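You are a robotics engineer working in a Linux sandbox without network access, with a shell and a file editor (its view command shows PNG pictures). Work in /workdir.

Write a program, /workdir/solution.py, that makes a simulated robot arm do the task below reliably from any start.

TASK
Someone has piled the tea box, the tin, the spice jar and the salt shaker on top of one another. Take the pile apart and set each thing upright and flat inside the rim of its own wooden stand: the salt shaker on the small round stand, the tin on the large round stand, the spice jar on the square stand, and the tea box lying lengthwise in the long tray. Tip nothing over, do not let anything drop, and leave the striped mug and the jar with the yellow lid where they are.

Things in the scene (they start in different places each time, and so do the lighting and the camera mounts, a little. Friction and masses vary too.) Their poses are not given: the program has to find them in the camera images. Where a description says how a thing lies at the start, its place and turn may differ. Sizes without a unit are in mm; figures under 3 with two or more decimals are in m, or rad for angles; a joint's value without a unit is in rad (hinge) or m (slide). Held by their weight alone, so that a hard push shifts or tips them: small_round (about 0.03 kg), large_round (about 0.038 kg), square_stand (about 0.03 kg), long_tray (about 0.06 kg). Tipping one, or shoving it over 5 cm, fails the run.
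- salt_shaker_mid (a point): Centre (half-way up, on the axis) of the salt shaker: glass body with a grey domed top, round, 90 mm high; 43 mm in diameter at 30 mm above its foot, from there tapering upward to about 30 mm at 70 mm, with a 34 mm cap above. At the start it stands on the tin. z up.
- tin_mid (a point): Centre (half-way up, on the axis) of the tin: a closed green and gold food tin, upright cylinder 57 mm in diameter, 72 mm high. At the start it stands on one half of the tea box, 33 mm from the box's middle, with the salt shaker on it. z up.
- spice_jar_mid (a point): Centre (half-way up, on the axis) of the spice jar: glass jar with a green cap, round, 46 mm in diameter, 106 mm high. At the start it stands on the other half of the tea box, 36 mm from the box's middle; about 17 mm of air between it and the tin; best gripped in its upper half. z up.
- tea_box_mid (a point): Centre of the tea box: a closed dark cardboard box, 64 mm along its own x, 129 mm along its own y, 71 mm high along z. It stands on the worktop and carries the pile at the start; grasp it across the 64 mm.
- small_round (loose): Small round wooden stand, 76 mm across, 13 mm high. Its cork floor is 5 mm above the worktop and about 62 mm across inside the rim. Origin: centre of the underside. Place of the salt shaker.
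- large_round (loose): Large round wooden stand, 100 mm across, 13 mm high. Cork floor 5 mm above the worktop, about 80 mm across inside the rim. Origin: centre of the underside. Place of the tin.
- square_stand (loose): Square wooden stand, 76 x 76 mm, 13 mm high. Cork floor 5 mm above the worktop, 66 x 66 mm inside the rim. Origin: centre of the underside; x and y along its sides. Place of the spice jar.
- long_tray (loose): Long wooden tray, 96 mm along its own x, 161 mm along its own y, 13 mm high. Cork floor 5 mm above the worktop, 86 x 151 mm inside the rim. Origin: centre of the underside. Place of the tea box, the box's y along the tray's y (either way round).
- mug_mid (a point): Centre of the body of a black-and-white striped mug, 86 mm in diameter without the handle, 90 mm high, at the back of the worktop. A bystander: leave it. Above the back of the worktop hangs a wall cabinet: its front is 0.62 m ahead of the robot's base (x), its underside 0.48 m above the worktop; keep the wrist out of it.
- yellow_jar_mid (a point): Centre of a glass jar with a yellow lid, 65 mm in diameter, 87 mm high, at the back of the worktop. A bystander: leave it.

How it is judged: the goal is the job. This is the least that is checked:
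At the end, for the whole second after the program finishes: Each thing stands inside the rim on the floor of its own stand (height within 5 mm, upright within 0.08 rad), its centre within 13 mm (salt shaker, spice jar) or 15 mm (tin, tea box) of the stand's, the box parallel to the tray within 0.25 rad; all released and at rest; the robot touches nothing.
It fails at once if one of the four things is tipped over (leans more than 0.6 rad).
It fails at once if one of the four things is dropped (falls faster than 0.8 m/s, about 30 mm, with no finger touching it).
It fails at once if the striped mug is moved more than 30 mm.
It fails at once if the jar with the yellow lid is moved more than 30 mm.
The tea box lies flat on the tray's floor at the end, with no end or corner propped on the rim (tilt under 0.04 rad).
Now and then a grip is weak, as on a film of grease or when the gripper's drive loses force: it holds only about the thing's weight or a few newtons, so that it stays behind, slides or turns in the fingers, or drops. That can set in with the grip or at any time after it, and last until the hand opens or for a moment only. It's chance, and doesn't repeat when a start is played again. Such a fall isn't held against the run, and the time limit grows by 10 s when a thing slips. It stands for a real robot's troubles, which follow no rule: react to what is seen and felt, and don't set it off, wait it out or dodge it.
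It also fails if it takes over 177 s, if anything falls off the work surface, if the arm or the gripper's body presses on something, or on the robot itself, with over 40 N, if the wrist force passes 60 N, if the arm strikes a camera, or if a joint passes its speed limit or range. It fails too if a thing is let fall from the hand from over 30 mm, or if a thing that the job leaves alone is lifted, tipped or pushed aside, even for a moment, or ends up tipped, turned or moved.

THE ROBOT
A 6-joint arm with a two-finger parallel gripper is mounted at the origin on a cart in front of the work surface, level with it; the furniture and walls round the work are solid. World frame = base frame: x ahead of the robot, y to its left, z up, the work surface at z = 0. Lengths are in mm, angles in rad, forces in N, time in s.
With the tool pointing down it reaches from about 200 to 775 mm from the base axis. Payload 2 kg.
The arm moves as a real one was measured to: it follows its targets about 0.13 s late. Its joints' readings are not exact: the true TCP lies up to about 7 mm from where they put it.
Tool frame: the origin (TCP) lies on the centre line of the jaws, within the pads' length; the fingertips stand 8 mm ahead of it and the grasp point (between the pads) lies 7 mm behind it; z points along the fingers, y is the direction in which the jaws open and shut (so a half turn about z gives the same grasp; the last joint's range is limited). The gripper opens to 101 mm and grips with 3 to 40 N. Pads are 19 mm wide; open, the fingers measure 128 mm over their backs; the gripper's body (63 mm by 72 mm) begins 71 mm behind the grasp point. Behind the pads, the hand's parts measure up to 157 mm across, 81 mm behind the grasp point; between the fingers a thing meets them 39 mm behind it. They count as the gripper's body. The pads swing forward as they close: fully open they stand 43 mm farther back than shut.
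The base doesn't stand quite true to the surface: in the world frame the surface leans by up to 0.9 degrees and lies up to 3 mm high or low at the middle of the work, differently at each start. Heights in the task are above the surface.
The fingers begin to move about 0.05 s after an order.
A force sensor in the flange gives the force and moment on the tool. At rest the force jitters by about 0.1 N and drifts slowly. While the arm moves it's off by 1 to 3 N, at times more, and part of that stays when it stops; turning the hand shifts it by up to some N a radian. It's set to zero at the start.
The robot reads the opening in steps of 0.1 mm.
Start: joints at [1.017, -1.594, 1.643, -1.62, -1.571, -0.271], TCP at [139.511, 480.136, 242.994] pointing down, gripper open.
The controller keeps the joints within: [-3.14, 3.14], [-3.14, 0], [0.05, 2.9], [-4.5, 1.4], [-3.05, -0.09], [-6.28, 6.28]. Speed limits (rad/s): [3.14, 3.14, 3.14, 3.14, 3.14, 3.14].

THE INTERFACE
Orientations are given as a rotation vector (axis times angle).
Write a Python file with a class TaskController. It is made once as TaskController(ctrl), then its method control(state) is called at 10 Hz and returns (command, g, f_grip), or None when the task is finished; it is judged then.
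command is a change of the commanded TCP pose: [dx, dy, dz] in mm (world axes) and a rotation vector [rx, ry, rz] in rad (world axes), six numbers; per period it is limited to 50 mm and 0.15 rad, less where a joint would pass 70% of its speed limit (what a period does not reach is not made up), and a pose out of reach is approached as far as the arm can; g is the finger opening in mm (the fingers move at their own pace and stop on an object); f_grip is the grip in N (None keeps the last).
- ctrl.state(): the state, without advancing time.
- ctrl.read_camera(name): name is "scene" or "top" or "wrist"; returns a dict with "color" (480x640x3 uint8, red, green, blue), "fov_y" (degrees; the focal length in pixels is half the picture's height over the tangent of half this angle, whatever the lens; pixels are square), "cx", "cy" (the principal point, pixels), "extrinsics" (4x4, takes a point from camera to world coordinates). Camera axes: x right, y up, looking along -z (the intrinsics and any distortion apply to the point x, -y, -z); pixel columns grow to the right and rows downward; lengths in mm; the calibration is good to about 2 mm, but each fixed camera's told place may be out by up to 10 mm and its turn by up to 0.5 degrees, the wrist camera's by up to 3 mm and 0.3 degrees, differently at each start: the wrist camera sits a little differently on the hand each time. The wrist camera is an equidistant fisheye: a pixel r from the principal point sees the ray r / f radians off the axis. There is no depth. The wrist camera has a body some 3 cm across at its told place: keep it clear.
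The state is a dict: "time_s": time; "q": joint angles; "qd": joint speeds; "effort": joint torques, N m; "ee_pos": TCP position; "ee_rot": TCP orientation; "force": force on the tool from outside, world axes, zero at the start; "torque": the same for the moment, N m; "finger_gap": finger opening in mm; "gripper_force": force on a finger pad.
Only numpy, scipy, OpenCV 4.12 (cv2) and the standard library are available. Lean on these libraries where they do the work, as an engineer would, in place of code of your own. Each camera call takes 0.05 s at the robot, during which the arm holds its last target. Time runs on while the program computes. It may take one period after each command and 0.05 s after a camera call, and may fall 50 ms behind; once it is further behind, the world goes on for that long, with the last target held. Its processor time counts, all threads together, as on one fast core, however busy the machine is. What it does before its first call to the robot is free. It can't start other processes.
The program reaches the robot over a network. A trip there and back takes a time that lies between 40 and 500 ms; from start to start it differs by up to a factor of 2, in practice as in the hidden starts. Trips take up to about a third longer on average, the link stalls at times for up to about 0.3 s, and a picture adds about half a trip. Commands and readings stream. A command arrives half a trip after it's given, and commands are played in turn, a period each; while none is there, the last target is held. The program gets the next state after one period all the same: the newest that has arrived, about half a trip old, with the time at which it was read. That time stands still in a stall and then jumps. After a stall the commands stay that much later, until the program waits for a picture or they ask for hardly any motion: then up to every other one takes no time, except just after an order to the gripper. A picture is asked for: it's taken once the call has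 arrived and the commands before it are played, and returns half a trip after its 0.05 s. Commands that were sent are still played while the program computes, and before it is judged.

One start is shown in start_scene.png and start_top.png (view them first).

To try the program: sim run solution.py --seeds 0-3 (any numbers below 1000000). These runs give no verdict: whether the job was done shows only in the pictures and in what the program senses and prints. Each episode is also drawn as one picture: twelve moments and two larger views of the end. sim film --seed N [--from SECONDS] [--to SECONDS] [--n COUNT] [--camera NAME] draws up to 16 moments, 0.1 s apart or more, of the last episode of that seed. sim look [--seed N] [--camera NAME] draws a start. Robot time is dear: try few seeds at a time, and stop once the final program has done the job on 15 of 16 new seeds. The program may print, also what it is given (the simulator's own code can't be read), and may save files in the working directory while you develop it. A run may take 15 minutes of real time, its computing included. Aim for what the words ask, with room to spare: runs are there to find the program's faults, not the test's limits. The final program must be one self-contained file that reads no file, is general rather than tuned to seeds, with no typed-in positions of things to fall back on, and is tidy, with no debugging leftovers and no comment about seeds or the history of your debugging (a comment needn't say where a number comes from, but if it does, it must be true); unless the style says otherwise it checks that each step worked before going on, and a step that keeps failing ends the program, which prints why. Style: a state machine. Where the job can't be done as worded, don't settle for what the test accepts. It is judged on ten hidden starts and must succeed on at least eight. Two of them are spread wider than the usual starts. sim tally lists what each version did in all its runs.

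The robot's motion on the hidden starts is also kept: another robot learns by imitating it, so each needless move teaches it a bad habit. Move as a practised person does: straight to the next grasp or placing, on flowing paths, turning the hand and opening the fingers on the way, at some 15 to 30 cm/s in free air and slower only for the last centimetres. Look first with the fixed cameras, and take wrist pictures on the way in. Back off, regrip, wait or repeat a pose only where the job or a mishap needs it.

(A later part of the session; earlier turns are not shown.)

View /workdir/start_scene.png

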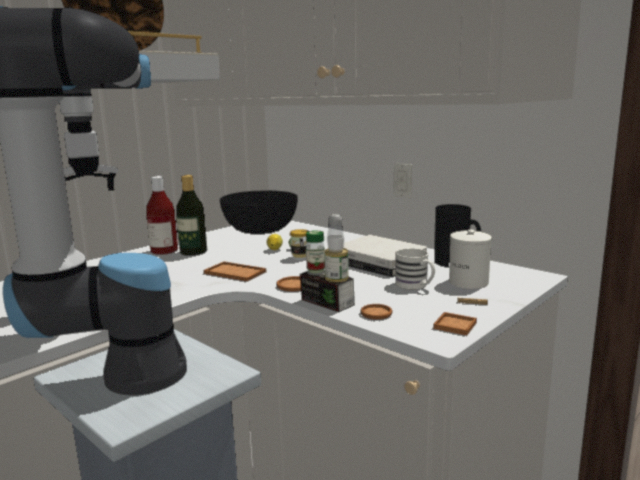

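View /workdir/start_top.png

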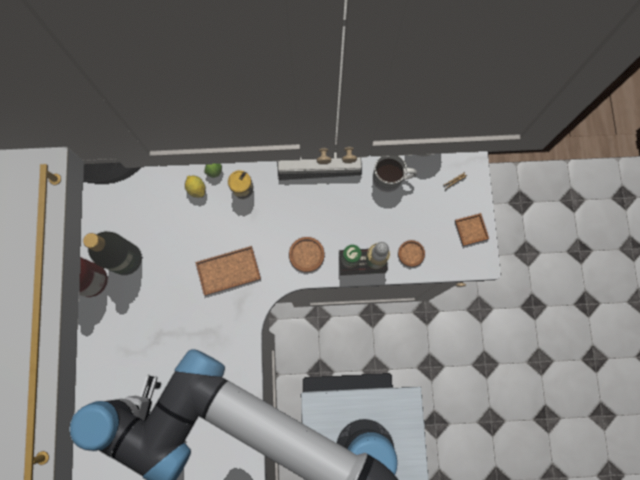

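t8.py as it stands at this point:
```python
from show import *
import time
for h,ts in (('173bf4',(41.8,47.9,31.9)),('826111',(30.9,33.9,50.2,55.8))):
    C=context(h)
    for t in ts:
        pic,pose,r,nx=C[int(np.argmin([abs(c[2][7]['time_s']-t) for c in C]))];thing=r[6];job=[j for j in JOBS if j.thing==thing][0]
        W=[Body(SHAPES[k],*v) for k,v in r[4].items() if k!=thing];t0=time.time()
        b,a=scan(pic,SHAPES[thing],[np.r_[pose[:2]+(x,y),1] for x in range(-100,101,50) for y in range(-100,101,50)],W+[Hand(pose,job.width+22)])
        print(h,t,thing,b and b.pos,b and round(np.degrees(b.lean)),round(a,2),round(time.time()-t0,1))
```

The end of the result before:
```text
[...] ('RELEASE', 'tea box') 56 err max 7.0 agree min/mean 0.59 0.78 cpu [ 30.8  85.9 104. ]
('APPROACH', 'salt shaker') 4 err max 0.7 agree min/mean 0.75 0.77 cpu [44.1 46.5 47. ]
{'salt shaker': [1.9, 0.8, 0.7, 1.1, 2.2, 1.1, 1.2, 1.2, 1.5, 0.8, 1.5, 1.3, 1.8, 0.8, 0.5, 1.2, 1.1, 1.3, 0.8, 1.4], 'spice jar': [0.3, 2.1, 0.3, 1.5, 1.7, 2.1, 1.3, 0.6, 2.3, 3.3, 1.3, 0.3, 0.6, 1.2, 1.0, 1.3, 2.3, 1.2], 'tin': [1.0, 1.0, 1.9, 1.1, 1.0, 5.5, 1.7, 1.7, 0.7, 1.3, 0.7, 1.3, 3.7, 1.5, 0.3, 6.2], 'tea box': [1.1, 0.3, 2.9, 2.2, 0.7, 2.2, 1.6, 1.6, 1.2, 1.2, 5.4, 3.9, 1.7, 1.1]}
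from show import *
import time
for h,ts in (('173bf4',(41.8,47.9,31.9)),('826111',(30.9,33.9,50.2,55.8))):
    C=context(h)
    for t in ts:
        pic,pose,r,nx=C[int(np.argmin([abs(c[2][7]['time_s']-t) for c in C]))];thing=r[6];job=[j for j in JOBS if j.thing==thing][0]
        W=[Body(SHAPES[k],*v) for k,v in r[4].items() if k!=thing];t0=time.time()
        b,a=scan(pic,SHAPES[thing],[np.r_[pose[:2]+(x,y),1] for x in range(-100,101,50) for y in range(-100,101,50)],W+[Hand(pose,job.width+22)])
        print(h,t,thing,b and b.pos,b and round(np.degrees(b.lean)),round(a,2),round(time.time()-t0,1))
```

```bash
cd /workdir && python3 t8.py; md5sum solution.py; sim run solution.py --seeds 120
```

```text
173bf4 41.8 tea box None None 0.0 0.2
173bf4 47.9 tea box None None 0.0 0.2
173bf4 31.9 tea box [500.8  27.3   6.8] 1 0.97 3.9
826111 30.9 tin [ 542.5 -292.8    4. ] 3 0.8 0.5
826111 33.9 tin [ 539.2 -289.3    4.4] 5 0.8 0.5
826111 50.2 tea box [346.2 191.6   5.1] 1 0.49 3.4
826111 55.8 tea box [345.4   2.8   4.7] 1 0.62 3.1
b04c6fe18542e82820eed7ab5103878a  solution.py
seed 120: ran (31.04 s, 0.05 s of it while the program computed)
  peaks (forces smoothed over 0.04 s; joint_speed as a share of its limit): {'wrist_N': 14.74, 'joint_speed': 0.44}
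  printed:
    The salt shaker stands on the small round stand, 1 mm off its middle.
    The spice jar stands on the square stand, 2 mm off its middle.
    The tin stands on the large round stand, 5 mm off its middle.
    The tea box stands on the long tray, 1 mm off its middle.
    Done: all four things are in their stands.
seed 120 drawn, picture: /workdir/pics/film_94_120.png
1 run
```

```bash
cd /workdir && sim run solution.py --seeds 121-126
```

```text
seed 121: ran (37.19 s)
  peaks (forces smoothed over 0.04 s; joint_speed as a share of its limit): {'wrist_N': 14.23, 'joint_speed': 0.41}
  printed:
    The salt shaker stands on the small round stand, 1 mm off its middle.
    The spice jar stands on the square stand, 2 mm off its middle.
    The tin stands on the large round stand, 1 mm off its middle.
    The tea box stands on the long tray, 2 mm off its middle.
    Done: all four things are in their stands.
seed 122: ran (32.9 s)
  peaks (forces smoothed over 0.04 s; joint_speed as a share of its limit): {'wrist_N': 14.69, 'joint_speed': 0.42}
  printed:
    The salt shaker stands on the small round stand, 1 mm off its middle.
    The spice jar stands on the square stand, 1 mm off its middle.
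    The tin stands on the large round stand, 1 mm off its middle.
    The tea box stands on the long tray, 3 mm off its middle.
    Done: all four things are in their stands.
seed 123: ran (30.39 s)
  peaks (forces smoothed over 0.04 s; joint_speed as a share of its limit): {'wrist_N': 15.83, 'joint_speed': 0.44}
  printed:
    The salt shaker stands on the small round stand, 2 mm off its middle.
    The spice jar stands on the square stand, 1 mm off its middle.
    The tin stands on the large round stand, 0 mm off its middle.
    The tea box stands on the long tray, 1 mm off its middle.
    Done: all four things are in their stands.
seed 124: ran (38.19 s)
  peaks (forces smoothed over 0.04 s; joint_speed as a share of its limit): {'wrist_N': 14.84, 'joint_speed': 0.41}
  printed:
    CARRY: the salt shaker has slipped from the fingers.
    The salt shaker stands on the small round stand, 1 mm off its middle.
    The spice jar stands on the square stand, 2 mm off its middle.
    The tin stands on the large round stand, 1 mm off its middle.
    The tea box stands on the long tray, 1 mm off its middle.
    Done: all four things are in their stands.
seed 125: ran (29.68 s)
  peaks (forces smoothed over 0.04 s; joint_speed as a share of its limit): {'wrist_N': 15.48, 'joint_speed': 0.45}
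  printed:
    The salt shaker stands on the small round stand, 1 mm off its middle.
    The spice jar stands on the square stand, 1 mm off its middle.
    The tin stands on the large round stand, 1 mm off its middle.
    The tea box stands on the long tray, 1 mm off its middle.
    Done: all four things are in their stands.
seed 126: ran (34.3 s)
  peaks (forces smoothed over 0.04 s; joint_speed as a share of its limit): {'wrist_N': 15.25, 'joint_speed': 0.43}
  printed:
    The salt shaker stands on the small round stand, 0 mm off its middle.
    The spice jar stands on the square stand, 1 mm off its middle.
    The tin stands on the large round stand, 2 mm off its middle.
    The tea box stands on the long tray, 3 mm off its middle.
    Done: all four things are in their stands.
seed 121 drawn, picture: /workdir/pics/film_100_121.png
seed 122 drawn, picture: /workdir/pics/film_100_122.png
seed 123 drawn, picture: /workdir/pics/film_100_123.png
seed 124 drawn, picture: /workdir/pics/film_100_124.png
seed 125 drawn, picture: /workdir/pics/film_100_125.png
seed 126 drawn, picture: /workdir/pics/film_100_126.png
6 run
```

```bash
cd /workdir && sim run solution.py --seeds 127-131
```

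```text
seed 127: ran (37.88 s)
  peaks (forces smoothed over 0.04 s; joint_speed as a share of its limit): {'wrist_N': 14.41, 'joint_speed': 0.41}
  printed:
    The salt shaker stands on the small round stand, 2 mm off its middle.
    CARRY: the spice jar has slipped from the fingers.
    The spice jar stands on the square stand, 2 mm off its middle.
    The tin stands on the large round stand, 1 mm off its middle.
    The tea box has shifted in the fingers; allowing for it.
    The tea box stands on the long tray, 2 mm off its middle.
    Done: all four things are in their stands.
seed 128: ran (30.39 s)
  peaks (forces smoothed over 0.04 s; joint_speed as a share of its limit): {'wrist_N': 14.17, 'joint_speed': 0.43}
  printed:
    The salt shaker stands on the small round stand, 1 mm off its middle.
    The spice jar stands on the square stand, 1 mm off its middle.
    The tin stands on the large round stand, 1 mm off its middle.
    The tea box stands on the long tray, 1 mm off its middle.
    Done: all four things are in their stands.
seed 129: ran (31.24 s)
  peaks (forces smoothed over 0.04 s; joint_speed as a share of its limit): {'wrist_N': 15.39, 'joint_speed': 0.44}
  printed:
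    The salt shaker has shifted in the fingers; allowing for it.
    The salt shaker stands on the small round stand, 6 mm off its middle.
    The spice jar stands on the square stand, 0 mm off its middle.
    The tin stands on the large round stand, 1 mm off its middle.
    The tea box stands on the long tray, 1 mm off its middle.
    Done: all four things are in their stands.
seed 130: ran (31.6 s)
  peaks (forces smoothed over 0.04 s; joint_speed as a share of its limit): {'wrist_N': 13.57, 'joint_speed': 0.43}
  printed:
    The salt shaker stands on the small round stand, 2 mm off its middle.
    The spice jar stands on the square stand, 0 mm off its middle.
    The tin stands on the large round stand, 0 mm off its middle.
    The tea box stands on the long tray, 1 mm off its middle.
    Done: all four things are in their stands.
seed 131: ran (32.48 s, 0.05 s of it while the program computed)
  peaks (forces smoothed over 0.04 s; joint_speed as a share of its limit): {'wrist_N': 15.61, 'joint_speed': 0.42}
  printed:
    The salt shaker stands on the small round stand, 1 mm off its middle.
    The spice jar stands on the square stand, 2 mm off its middle.
    CARRY: the tin has slipped from the fingers.
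    The tin stands on the large round stand, 1 mm off its middle.
    The tea box stands on the long tray, 4 mm off its middle.
    Done: all four things are in their stands.
seed 127 drawn, picture: /workdir/pics/film_105_127.png
seed 128 drawn, picture: /workdir/pics/film_105_128.png
seed 129 drawn, picture: /workdir/pics/film_105_129.png
seed 130 drawn, picture: /workdir/pics/film_105_130.png
seed 131 drawn, picture: /workdir/pics/film_105_131.png
5 run
```

```bash
cd /workdir && sim film --seed 129 --from 4 --to 10 --n 16 --camera wrist; sim film --seed 127 --from 30 --to 37.5 --n 16 --camera wrist
```

```text
picture: /workdir/pics/part_5_129.png
picture: /workdir/pics/part_6_127.png
```

View /workdir/pics/part_5_129.png

View /workdir/pics/part_6_127.png

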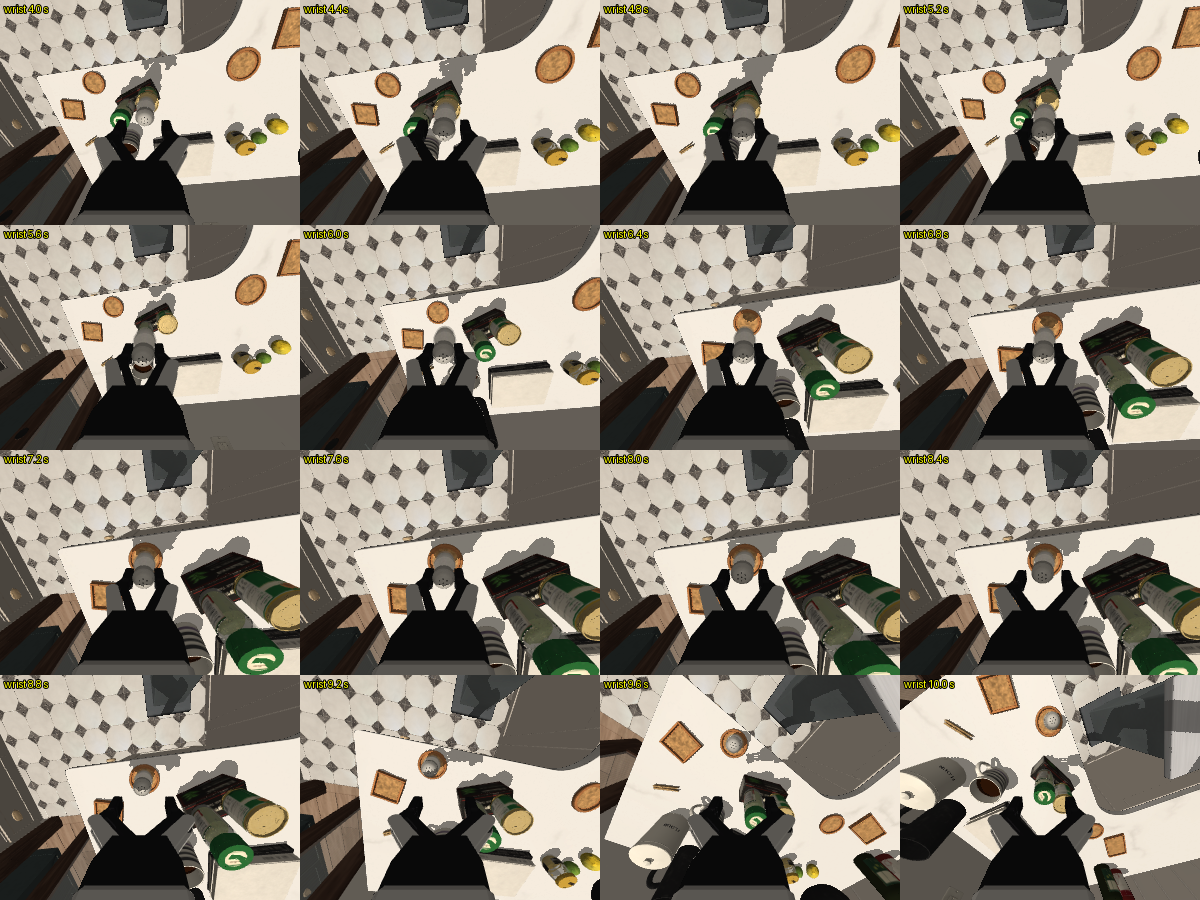

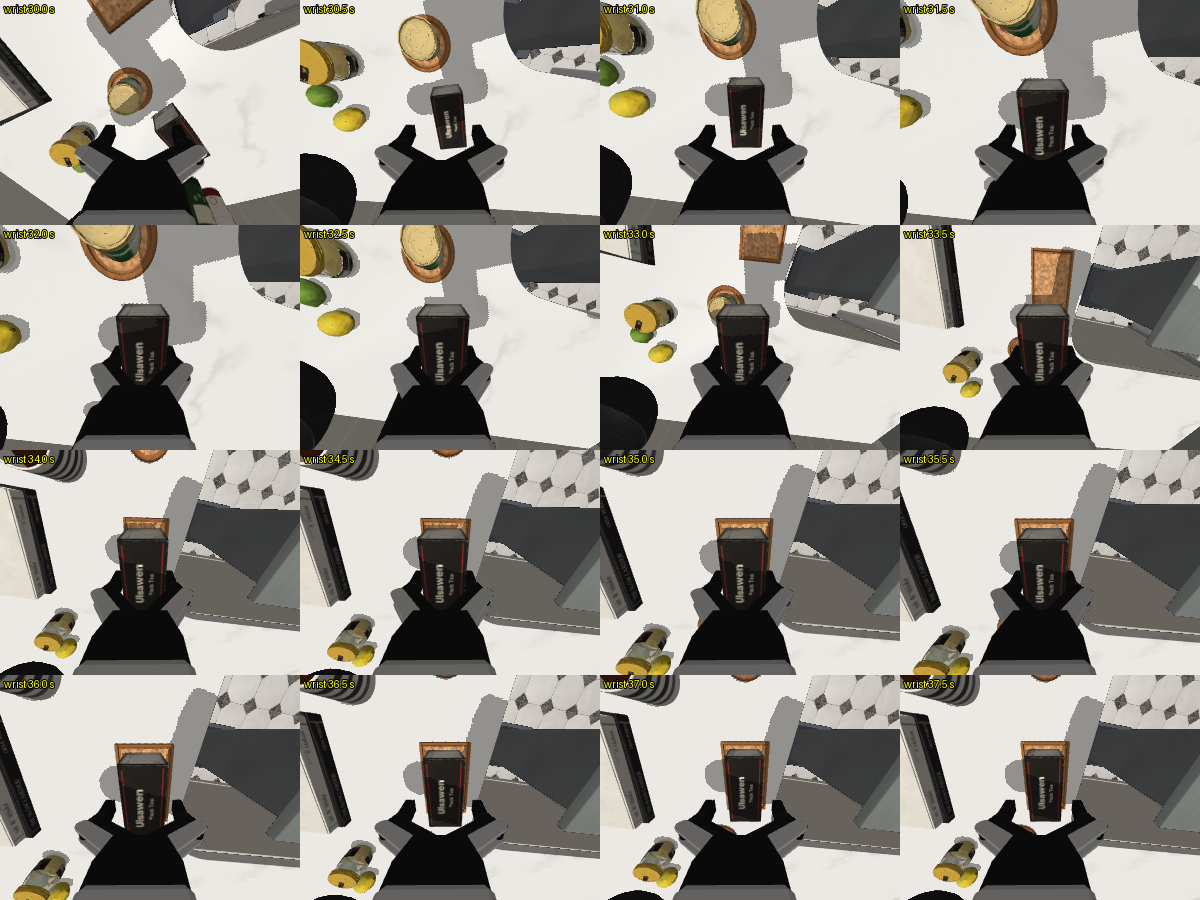

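```bash
cd /workdir && sim run dev.py --seeds 127,129 | grep -v -e route -e 'grasp '
```

```text
seed 127: ran (35.58 s, 0.05 s of it while the program computed)
  peaks (forces smoothed over 0.04 s; joint_speed as a share of its limit): {'wrist_N': 14.41, 'joint_speed': 0.41}
  printed:
    log 954b61
    0.0 eye [-0.3  0.8  0.6] 0.71
    3.0 locate spice jar [496.6 348.3  66.6] moved [-3.4 -9.7 -4.4] 0.0 0.87
    3.0 locate tin [484.3 417.4  66.6] moved [ 2.1  1.6 -0. ] 0.0 0.83
    3.0 locate tea box [493.4 380.8  -4.3] moved [ 4.4 -2.7  0. ] 13.65 0.83
    3.0 locate salt shaker [485.4 415.9 138.5] moved [ 1.1 -1.4 -0.1] 0.0 0.78
    4.1 gap 35.8 13.51 12.61
    7.2 held same 0.9
    7.2 locate small round stand [ 542.2 -160.    -6.4] moved [-0.7  2.2 -2. ] 180.0 1.0
    8.3 touch 1.33 -1.3 11.7
    8.8 locate small round stand [ 542.6 -159.4   -5.8] moved [0.4 0.7 0.6] 180.0 1.0
    8.8 locate salt shaker [ 543.1 -160.9   -0.7] moved [ 0.9 -0.9  0.7] 0.0 0.88
    The salt shaker stands on the small round stand, 2 mm off its middle.
    11.8 locate spice jar [498.2 353.7  66.3] moved [ 1.7  5.4 -0.3] 0.0 0.8
    12.9 gap 45.94 14.62 3.16
    16.4 held same 0.84
    16.4 locate square stand [ 483.  -308.    -4.8] moved [ 0.1  1.9 -0.4] 172.15 1.0
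    17.9 touch -0.79 -4.6 8.41
    18.4 locate square stand [ 483.1 -306.6   -4.4] moved [0.1 1.4 0.4] 172.12 1.0
    18.4 locate spice jar [ 482.6 -309.1    1. ] moved [-0.6 -1.   0.7] 0.0 0.84
    The spice jar stands on the square stand, 3 mm off its middle.
    21.8 locate tin [484.7 421.1  67. ] moved [0.5 3.7 0.4] 0.0 0.84
    22.9 gap 56.89 15.53 3.28
    24.7 held same 0.86
    24.7 locate large round stand [560.7 248.2  -5.3] moved [-0.9  1.7 -0.9] 90.0 1.0
    25.8 touch 1.59 -1.3 11.45
    26.3 locate large round stand [560.5 248.9  -4.4] moved [-0.1  0.7  0.9] 90.0 0.92
    26.3 locate tin [560.8 248.    1.3] moved [-0.2 -0.3  1.6] -9.99 0.69
    The tin stands on the large round stand, 1 mm off its middle.
    28.1 locate tea box [489.8 386.3  -3. ] moved [-3.6  5.5  1.4] 13.85 0.98
    29.2 gap 63.95 16.36 4.31
    31.6 held same 0.64
    31.6 held moved [-0.2 -1.6 -0.4] 0.89 0.66
    31.6 locate long tray [512.3  49.9  -3.7] moved [-0.7  2.8  0.7] 7.21 0.98
    33.0 touch -0.41 -4.6 13.71
    33.5 locate long tray [511.8  50.5  -3.1] moved [-0.5  0.5  0.5] 7.15 0.97
    33.5 locate tea box [511.7  48.1   4.7] moved [-0.9 -1.8  3.4] 6.92 0.78
    The tea box stands on the long tray, 3 mm off its middle.
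    Done: all four things are in their stands.
    cpu [ 79.4  82.5  83.9 111.3 134.2 178.8]
seed 129: ran (31.53 s)
  peaks (forces smoothed over 0.04 s; joint_speed as a share of its limit): {'wrist_N': 14.17, 'joint_speed': 0.44}
  printed:
    log 6b9945
    0.0 eye [-0.3  1.2  0.6] 0.69
    3.6 locate spice jar [543.9 -97.1  70.6] moved [ 3.9 -3.1 -0.4] 0.0 0.86
    3.6 locate tin [524.5 -30.2  70.5] moved [ 5.4  2.5 -0.1] 0.0 0.77
    3.6 locate tea box [538.6 -65.6  -0.4] moved [ 7.6 -2.1  0. ] 18.13 0.83
    3.6 locate salt shaker [522.1 -33.  142.3] moved [-2.4 -2.7 -0.2] 0.0 0.72
    4.6 gap 35.34 12.18 6.01
    6.6 held same 0.94
    6.6 locate small round stand [ 476.5 -209.7   -1.8] moved [ 1.3  3.5 -1.3] 90.0 0.94
    7.8 touch -0.23 -2.0 3.32
    8.2 locate small round stand [ 476.2 -209.7   -1.9] moved [-0.3 -0.1 -0.1] 90.0 1.0
    8.2 locate salt shaker [ 477.  -210.4    3.1] moved [ 0.5 -0.7 -0.1] 0.0 0.83
    The salt shaker stands on the small round stand, 1 mm off its middle.
    10.4 locate spice jar [545.6 -93.3  70.8] moved [1.7 3.9 0.2] 0.0 0.74
    11.4 gap 46.06 13.48 3.9
    13.4 held same 0.87
    13.4 locate square stand [ 560.2 -319.8    0.4] moved [-1.3  4.9  0.8] 74.48 0.98
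    15.0 touch -3.42 -7.2 12.42
    15.5 locate square stand [ 560.3 -319.7    0.6] moved [0.1 0.1 0.2] 74.48 0.98
    15.5 locate spice jar [ 560.3 -320.     5.4] moved [-0.1  0.   0. ] -0.0 0.82
    The spice jar stands on the square stand, 0 mm off its middle.
    17.4 locate tin [524.4 -27.3  70.9] moved [-0.1  2.9  0.4] 0.0 0.86
    18.3 gap 57.0 13.27 4.47
    20.4 held same 0.86
    20.4 locate large round stand [488.8 282.9   0.6] moved [4.9 3.5 1. ] 90.0 0.93
    21.6 touch 1.23 -2.0 12.49
    22.1 locate large round stand [488.4 282.7   1. ] moved [-0.4 -0.2  0.4] 90.0 0.81
    22.1 locate tin [489.1 282.6   6.8] moved [ 0.1 -0.4  1.2] 0.0 0.79
    The tin stands on the large round stand, 1 mm off its middle.
    24.4 locate tea box [533.  -61.6   0.7] moved [-5.6  4.   1.1] 18.28 0.97
    25.3 gap 64.18 13.8 5.94
    28.2 held same 0.73
    28.2 locate long tray [412.9 448.8   1.6] moved [5.5 5.  2. ] 174.23 0.94
    29.2 touch 1.99 -0.6 6.89
    29.6 locate long tray [412.7 448.6   2. ] moved [-0.1 -0.3  0.4] 174.2 0.94
    29.6 locate tea box [413.1 448.7   6.6] moved [ 0.3 -0.1  0. ] -6.31 0.66
    The tea box stands on the long tray, 1 mm off its middle.
    Done: all four things are in their stands.
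    cpu [ 62.6  69.5  80.8  89.5 133.4 177.9]
seed 127 drawn, picture: /workdir/pics/film_107_127.png
seed 129 drawn, picture: /workdir/pics/film_107_129.png
2 run
```

```bash
cd /workdir && md5sum solution.py; sim run solution.py --seeds 132-136; sim tally | tail -4
```

```text
b04c6fe18542e82820eed7ab5103878a  solution.py
seed 132: ran (33.71 s)
  peaks (forces smoothed over 0.04 s; joint_speed as a share of its limit): {'wrist_N': 12.19, 'joint_speed': 0.43}
  printed:
    The salt shaker stands on the small round stand, 1 mm off its middle.
    The spice jar stands on the square stand, 2 mm off its middle.
    The tin stands on the large round stand, 1 mm off its middle.
    The tea box stands on the long tray, 3 mm off its middle.
    Done: all four things are in their stands.
seed 133: ran (34.57 s)
  peaks (forces smoothed over 0.04 s; joint_speed as a share of its limit): {'wrist_N': 14.64, 'joint_speed': 0.42}
  printed:
    CARRY: the salt shaker has slipped from the fingers.
    The salt shaker stands on the small round stand, 1 mm off its middle.
    The spice jar stands on the square stand, 0 mm off its middle.
    The tin stands on the large round stand, 0 mm off its middle.
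    The tea box stands on the long tray, 1 mm off its middle.
    Done: all four things are in their stands.
seed 134: ran (31.32 s)
  peaks (forces smoothed over 0.04 s; joint_speed as a share of its limit): {'wrist_N': 16.24, 'joint_speed': 0.44}
  printed:
    The salt shaker stands on the small round stand, 1 mm off its middle.
    The spice jar stands on the square stand, 1 mm off its middle.
    The tin stands on the large round stand, 1 mm off its middle.
    The tea box stands on the long tray, 3 mm off its middle.
    Done: all four things are in their stands.
seed 135: ran (28.97 s)
  peaks (forces smoothed over 0.04 s; joint_speed as a share of its limit): {'wrist_N': 14.19, 'joint_speed': 0.44}
  printed:
    The salt shaker stands on the small round stand, 2 mm off its middle.
    The spice jar stands on the square stand, 1 mm off its middle.
    The tin stands on the large round stand, 1 mm off its middle.
    The tea box stands on the long tray, 1 mm off its middle.
    Done: all four things are in their stands.
seed 136: ran (33.6 s)
  peaks (forces smoothed over 0.04 s; joint_speed as a share of its limit): {'wrist_N': 15.21, 'joint_speed': 0.39}
  printed:
    The salt shaker stands on the small round stand, 1 mm off its middle.
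    The spice jar stands on the square stand, 2 mm off its middle.
    The tin stands on the large round stand, 0 mm off its middle.
    The tea box stands on the long tray, 1 mm off its middle.
    Done: all four things are in their stands.
seed 132 drawn, picture: /workdir/pics/film_112_132.png
seed 133 drawn, picture: /workdir/pics/film_112_133.png
seed 134 drawn, picture: /workdir/pics/film_112_134.png
seed 135 drawn, picture: /workdir/pics/film_112_135.png
seed 136 drawn, picture: /workdir/pics/film_112_136.png
5 run
version 20, solution.py: 11 runs, on seeds 110-120; peak wrist force 36 N, highest fall 22 mm, largest shift of a thing to be left alone 0 mm
version 21, dev.py: 1 runs, on seeds 120; peak wrist force 14 N, highest fall 0 mm, largest shift of a thing to be left alone 0 mm
version 22, solution.py as it stands: 17 runs, on seeds 120-136; peak wrist force 16 N, highest fall 0 mm, largest shift of a thing to be left alone 0 mm
version 23, dev.py: 2 runs, on seeds 127,129; peak wrist force 14 N, highest fall 0 mm, largest shift of a thing to be left alone 0 mm
```

```bash
cd /workdir && python3 - <<'EOF'
import cv2,numpy as np
F={**{s:100 for s in range(121,127)},**{s:105 for s in range(127,132)},**{s:112 for s in range(132,137)}}
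def tile(s):
    im=cv2.imread(f'pics/film_{F[s]}_{s}.png')
    sc=cv2.resize(im[450+75:450+185,900+70:900+280],None,fx=2,fy=2,interpolation=cv2.INTER_CUBIC)
    top=im[675+115:675+335,600+70:600+490]; wr=im[675+90:675+310,200:390]
    t=np.hstack([sc,top,wr]).copy();cv2.putText(t,str(s),(5,20),0,.7,(0,255,255),2);return t
for n,r in (('a',range(121,129)),('b',range(129,137))):
    T=[tile(s) for s in r];cv2.imwrite(n+'.png',np.vstack([np.hstack(T[i:i+2]) for i in range(0,8,2)]))
EOF
grep -n -i -e seed -e debug -e 'note(' -e 'open(' -e pickle -e TODO solution.py; sed -n 1,20p solution.py; grep -n '^import\|^from' solution.py
```

View /workdir/a.png

View /workdir/b.png

```text
695:        self.todo = list(JOBS)
729:        return self.todo[0]
858:        self.todo.pop(0)
860:        return State.APPROACH if self.todo else State.WITHDRAW
"""Take a pile of four things apart and stand each on its own wooden stand.

The top camera gives an overview. On the way in to each grasp and each placing, a wrist picture
corrects the aim: the edges of the known shapes are fitted to it. A thing is lowered until its stand
is felt, and is checked in a picture as the fingers open. One that slips away is found and taken again.

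Lengths are in mm, angles in rad, forces in N, times in s.
"""
from collections import deque
from dataclasses import dataclass
from enum import Enum, auto

import cv2
import numpy as np
from scipy.interpolate import BSpline
from scipy.optimize import linear_sum_assignment
from scipy.spatial.transform import Rotation

cv2.setNumThreads(1)

9:from collections import deque
10:from dataclasses import dataclass
11:from enum import Enum, auto
13:import cv2
14:import numpy as np
15:from scipy.interpolate import BSpline
16:from scipy.optimize import linear_sum_assignment
17:from scipy.spatial.transform import Rotation
```

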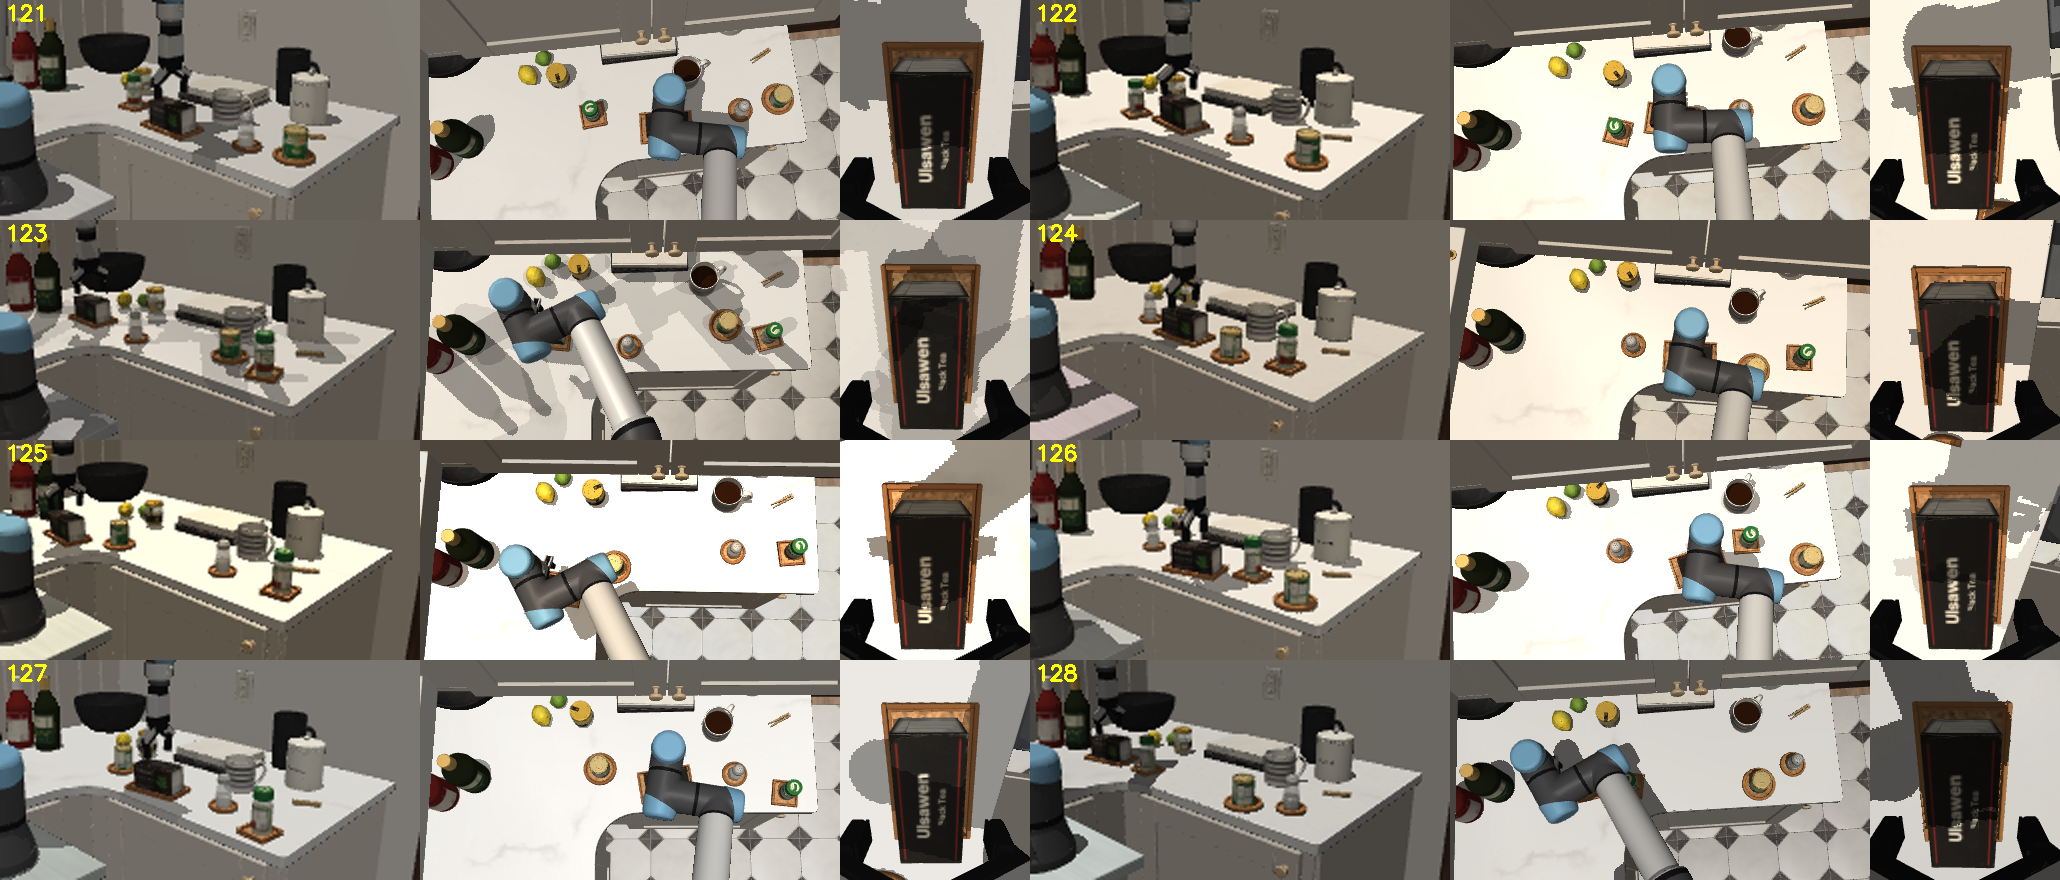

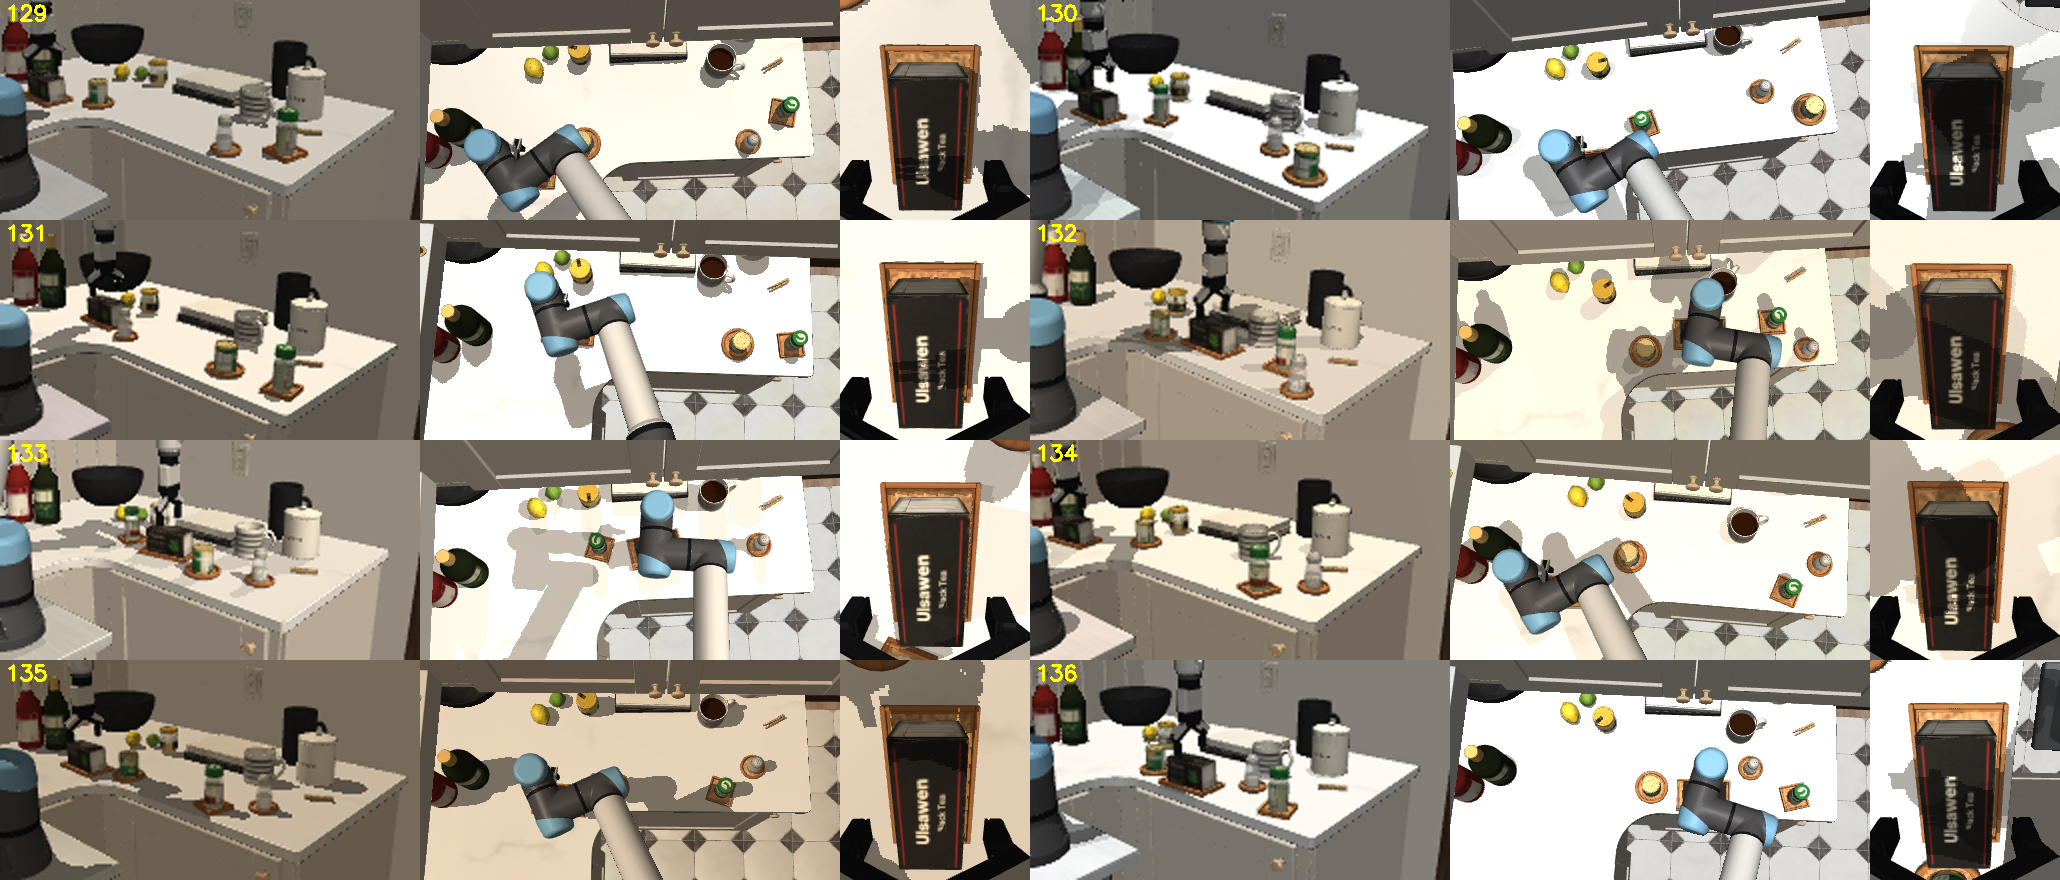

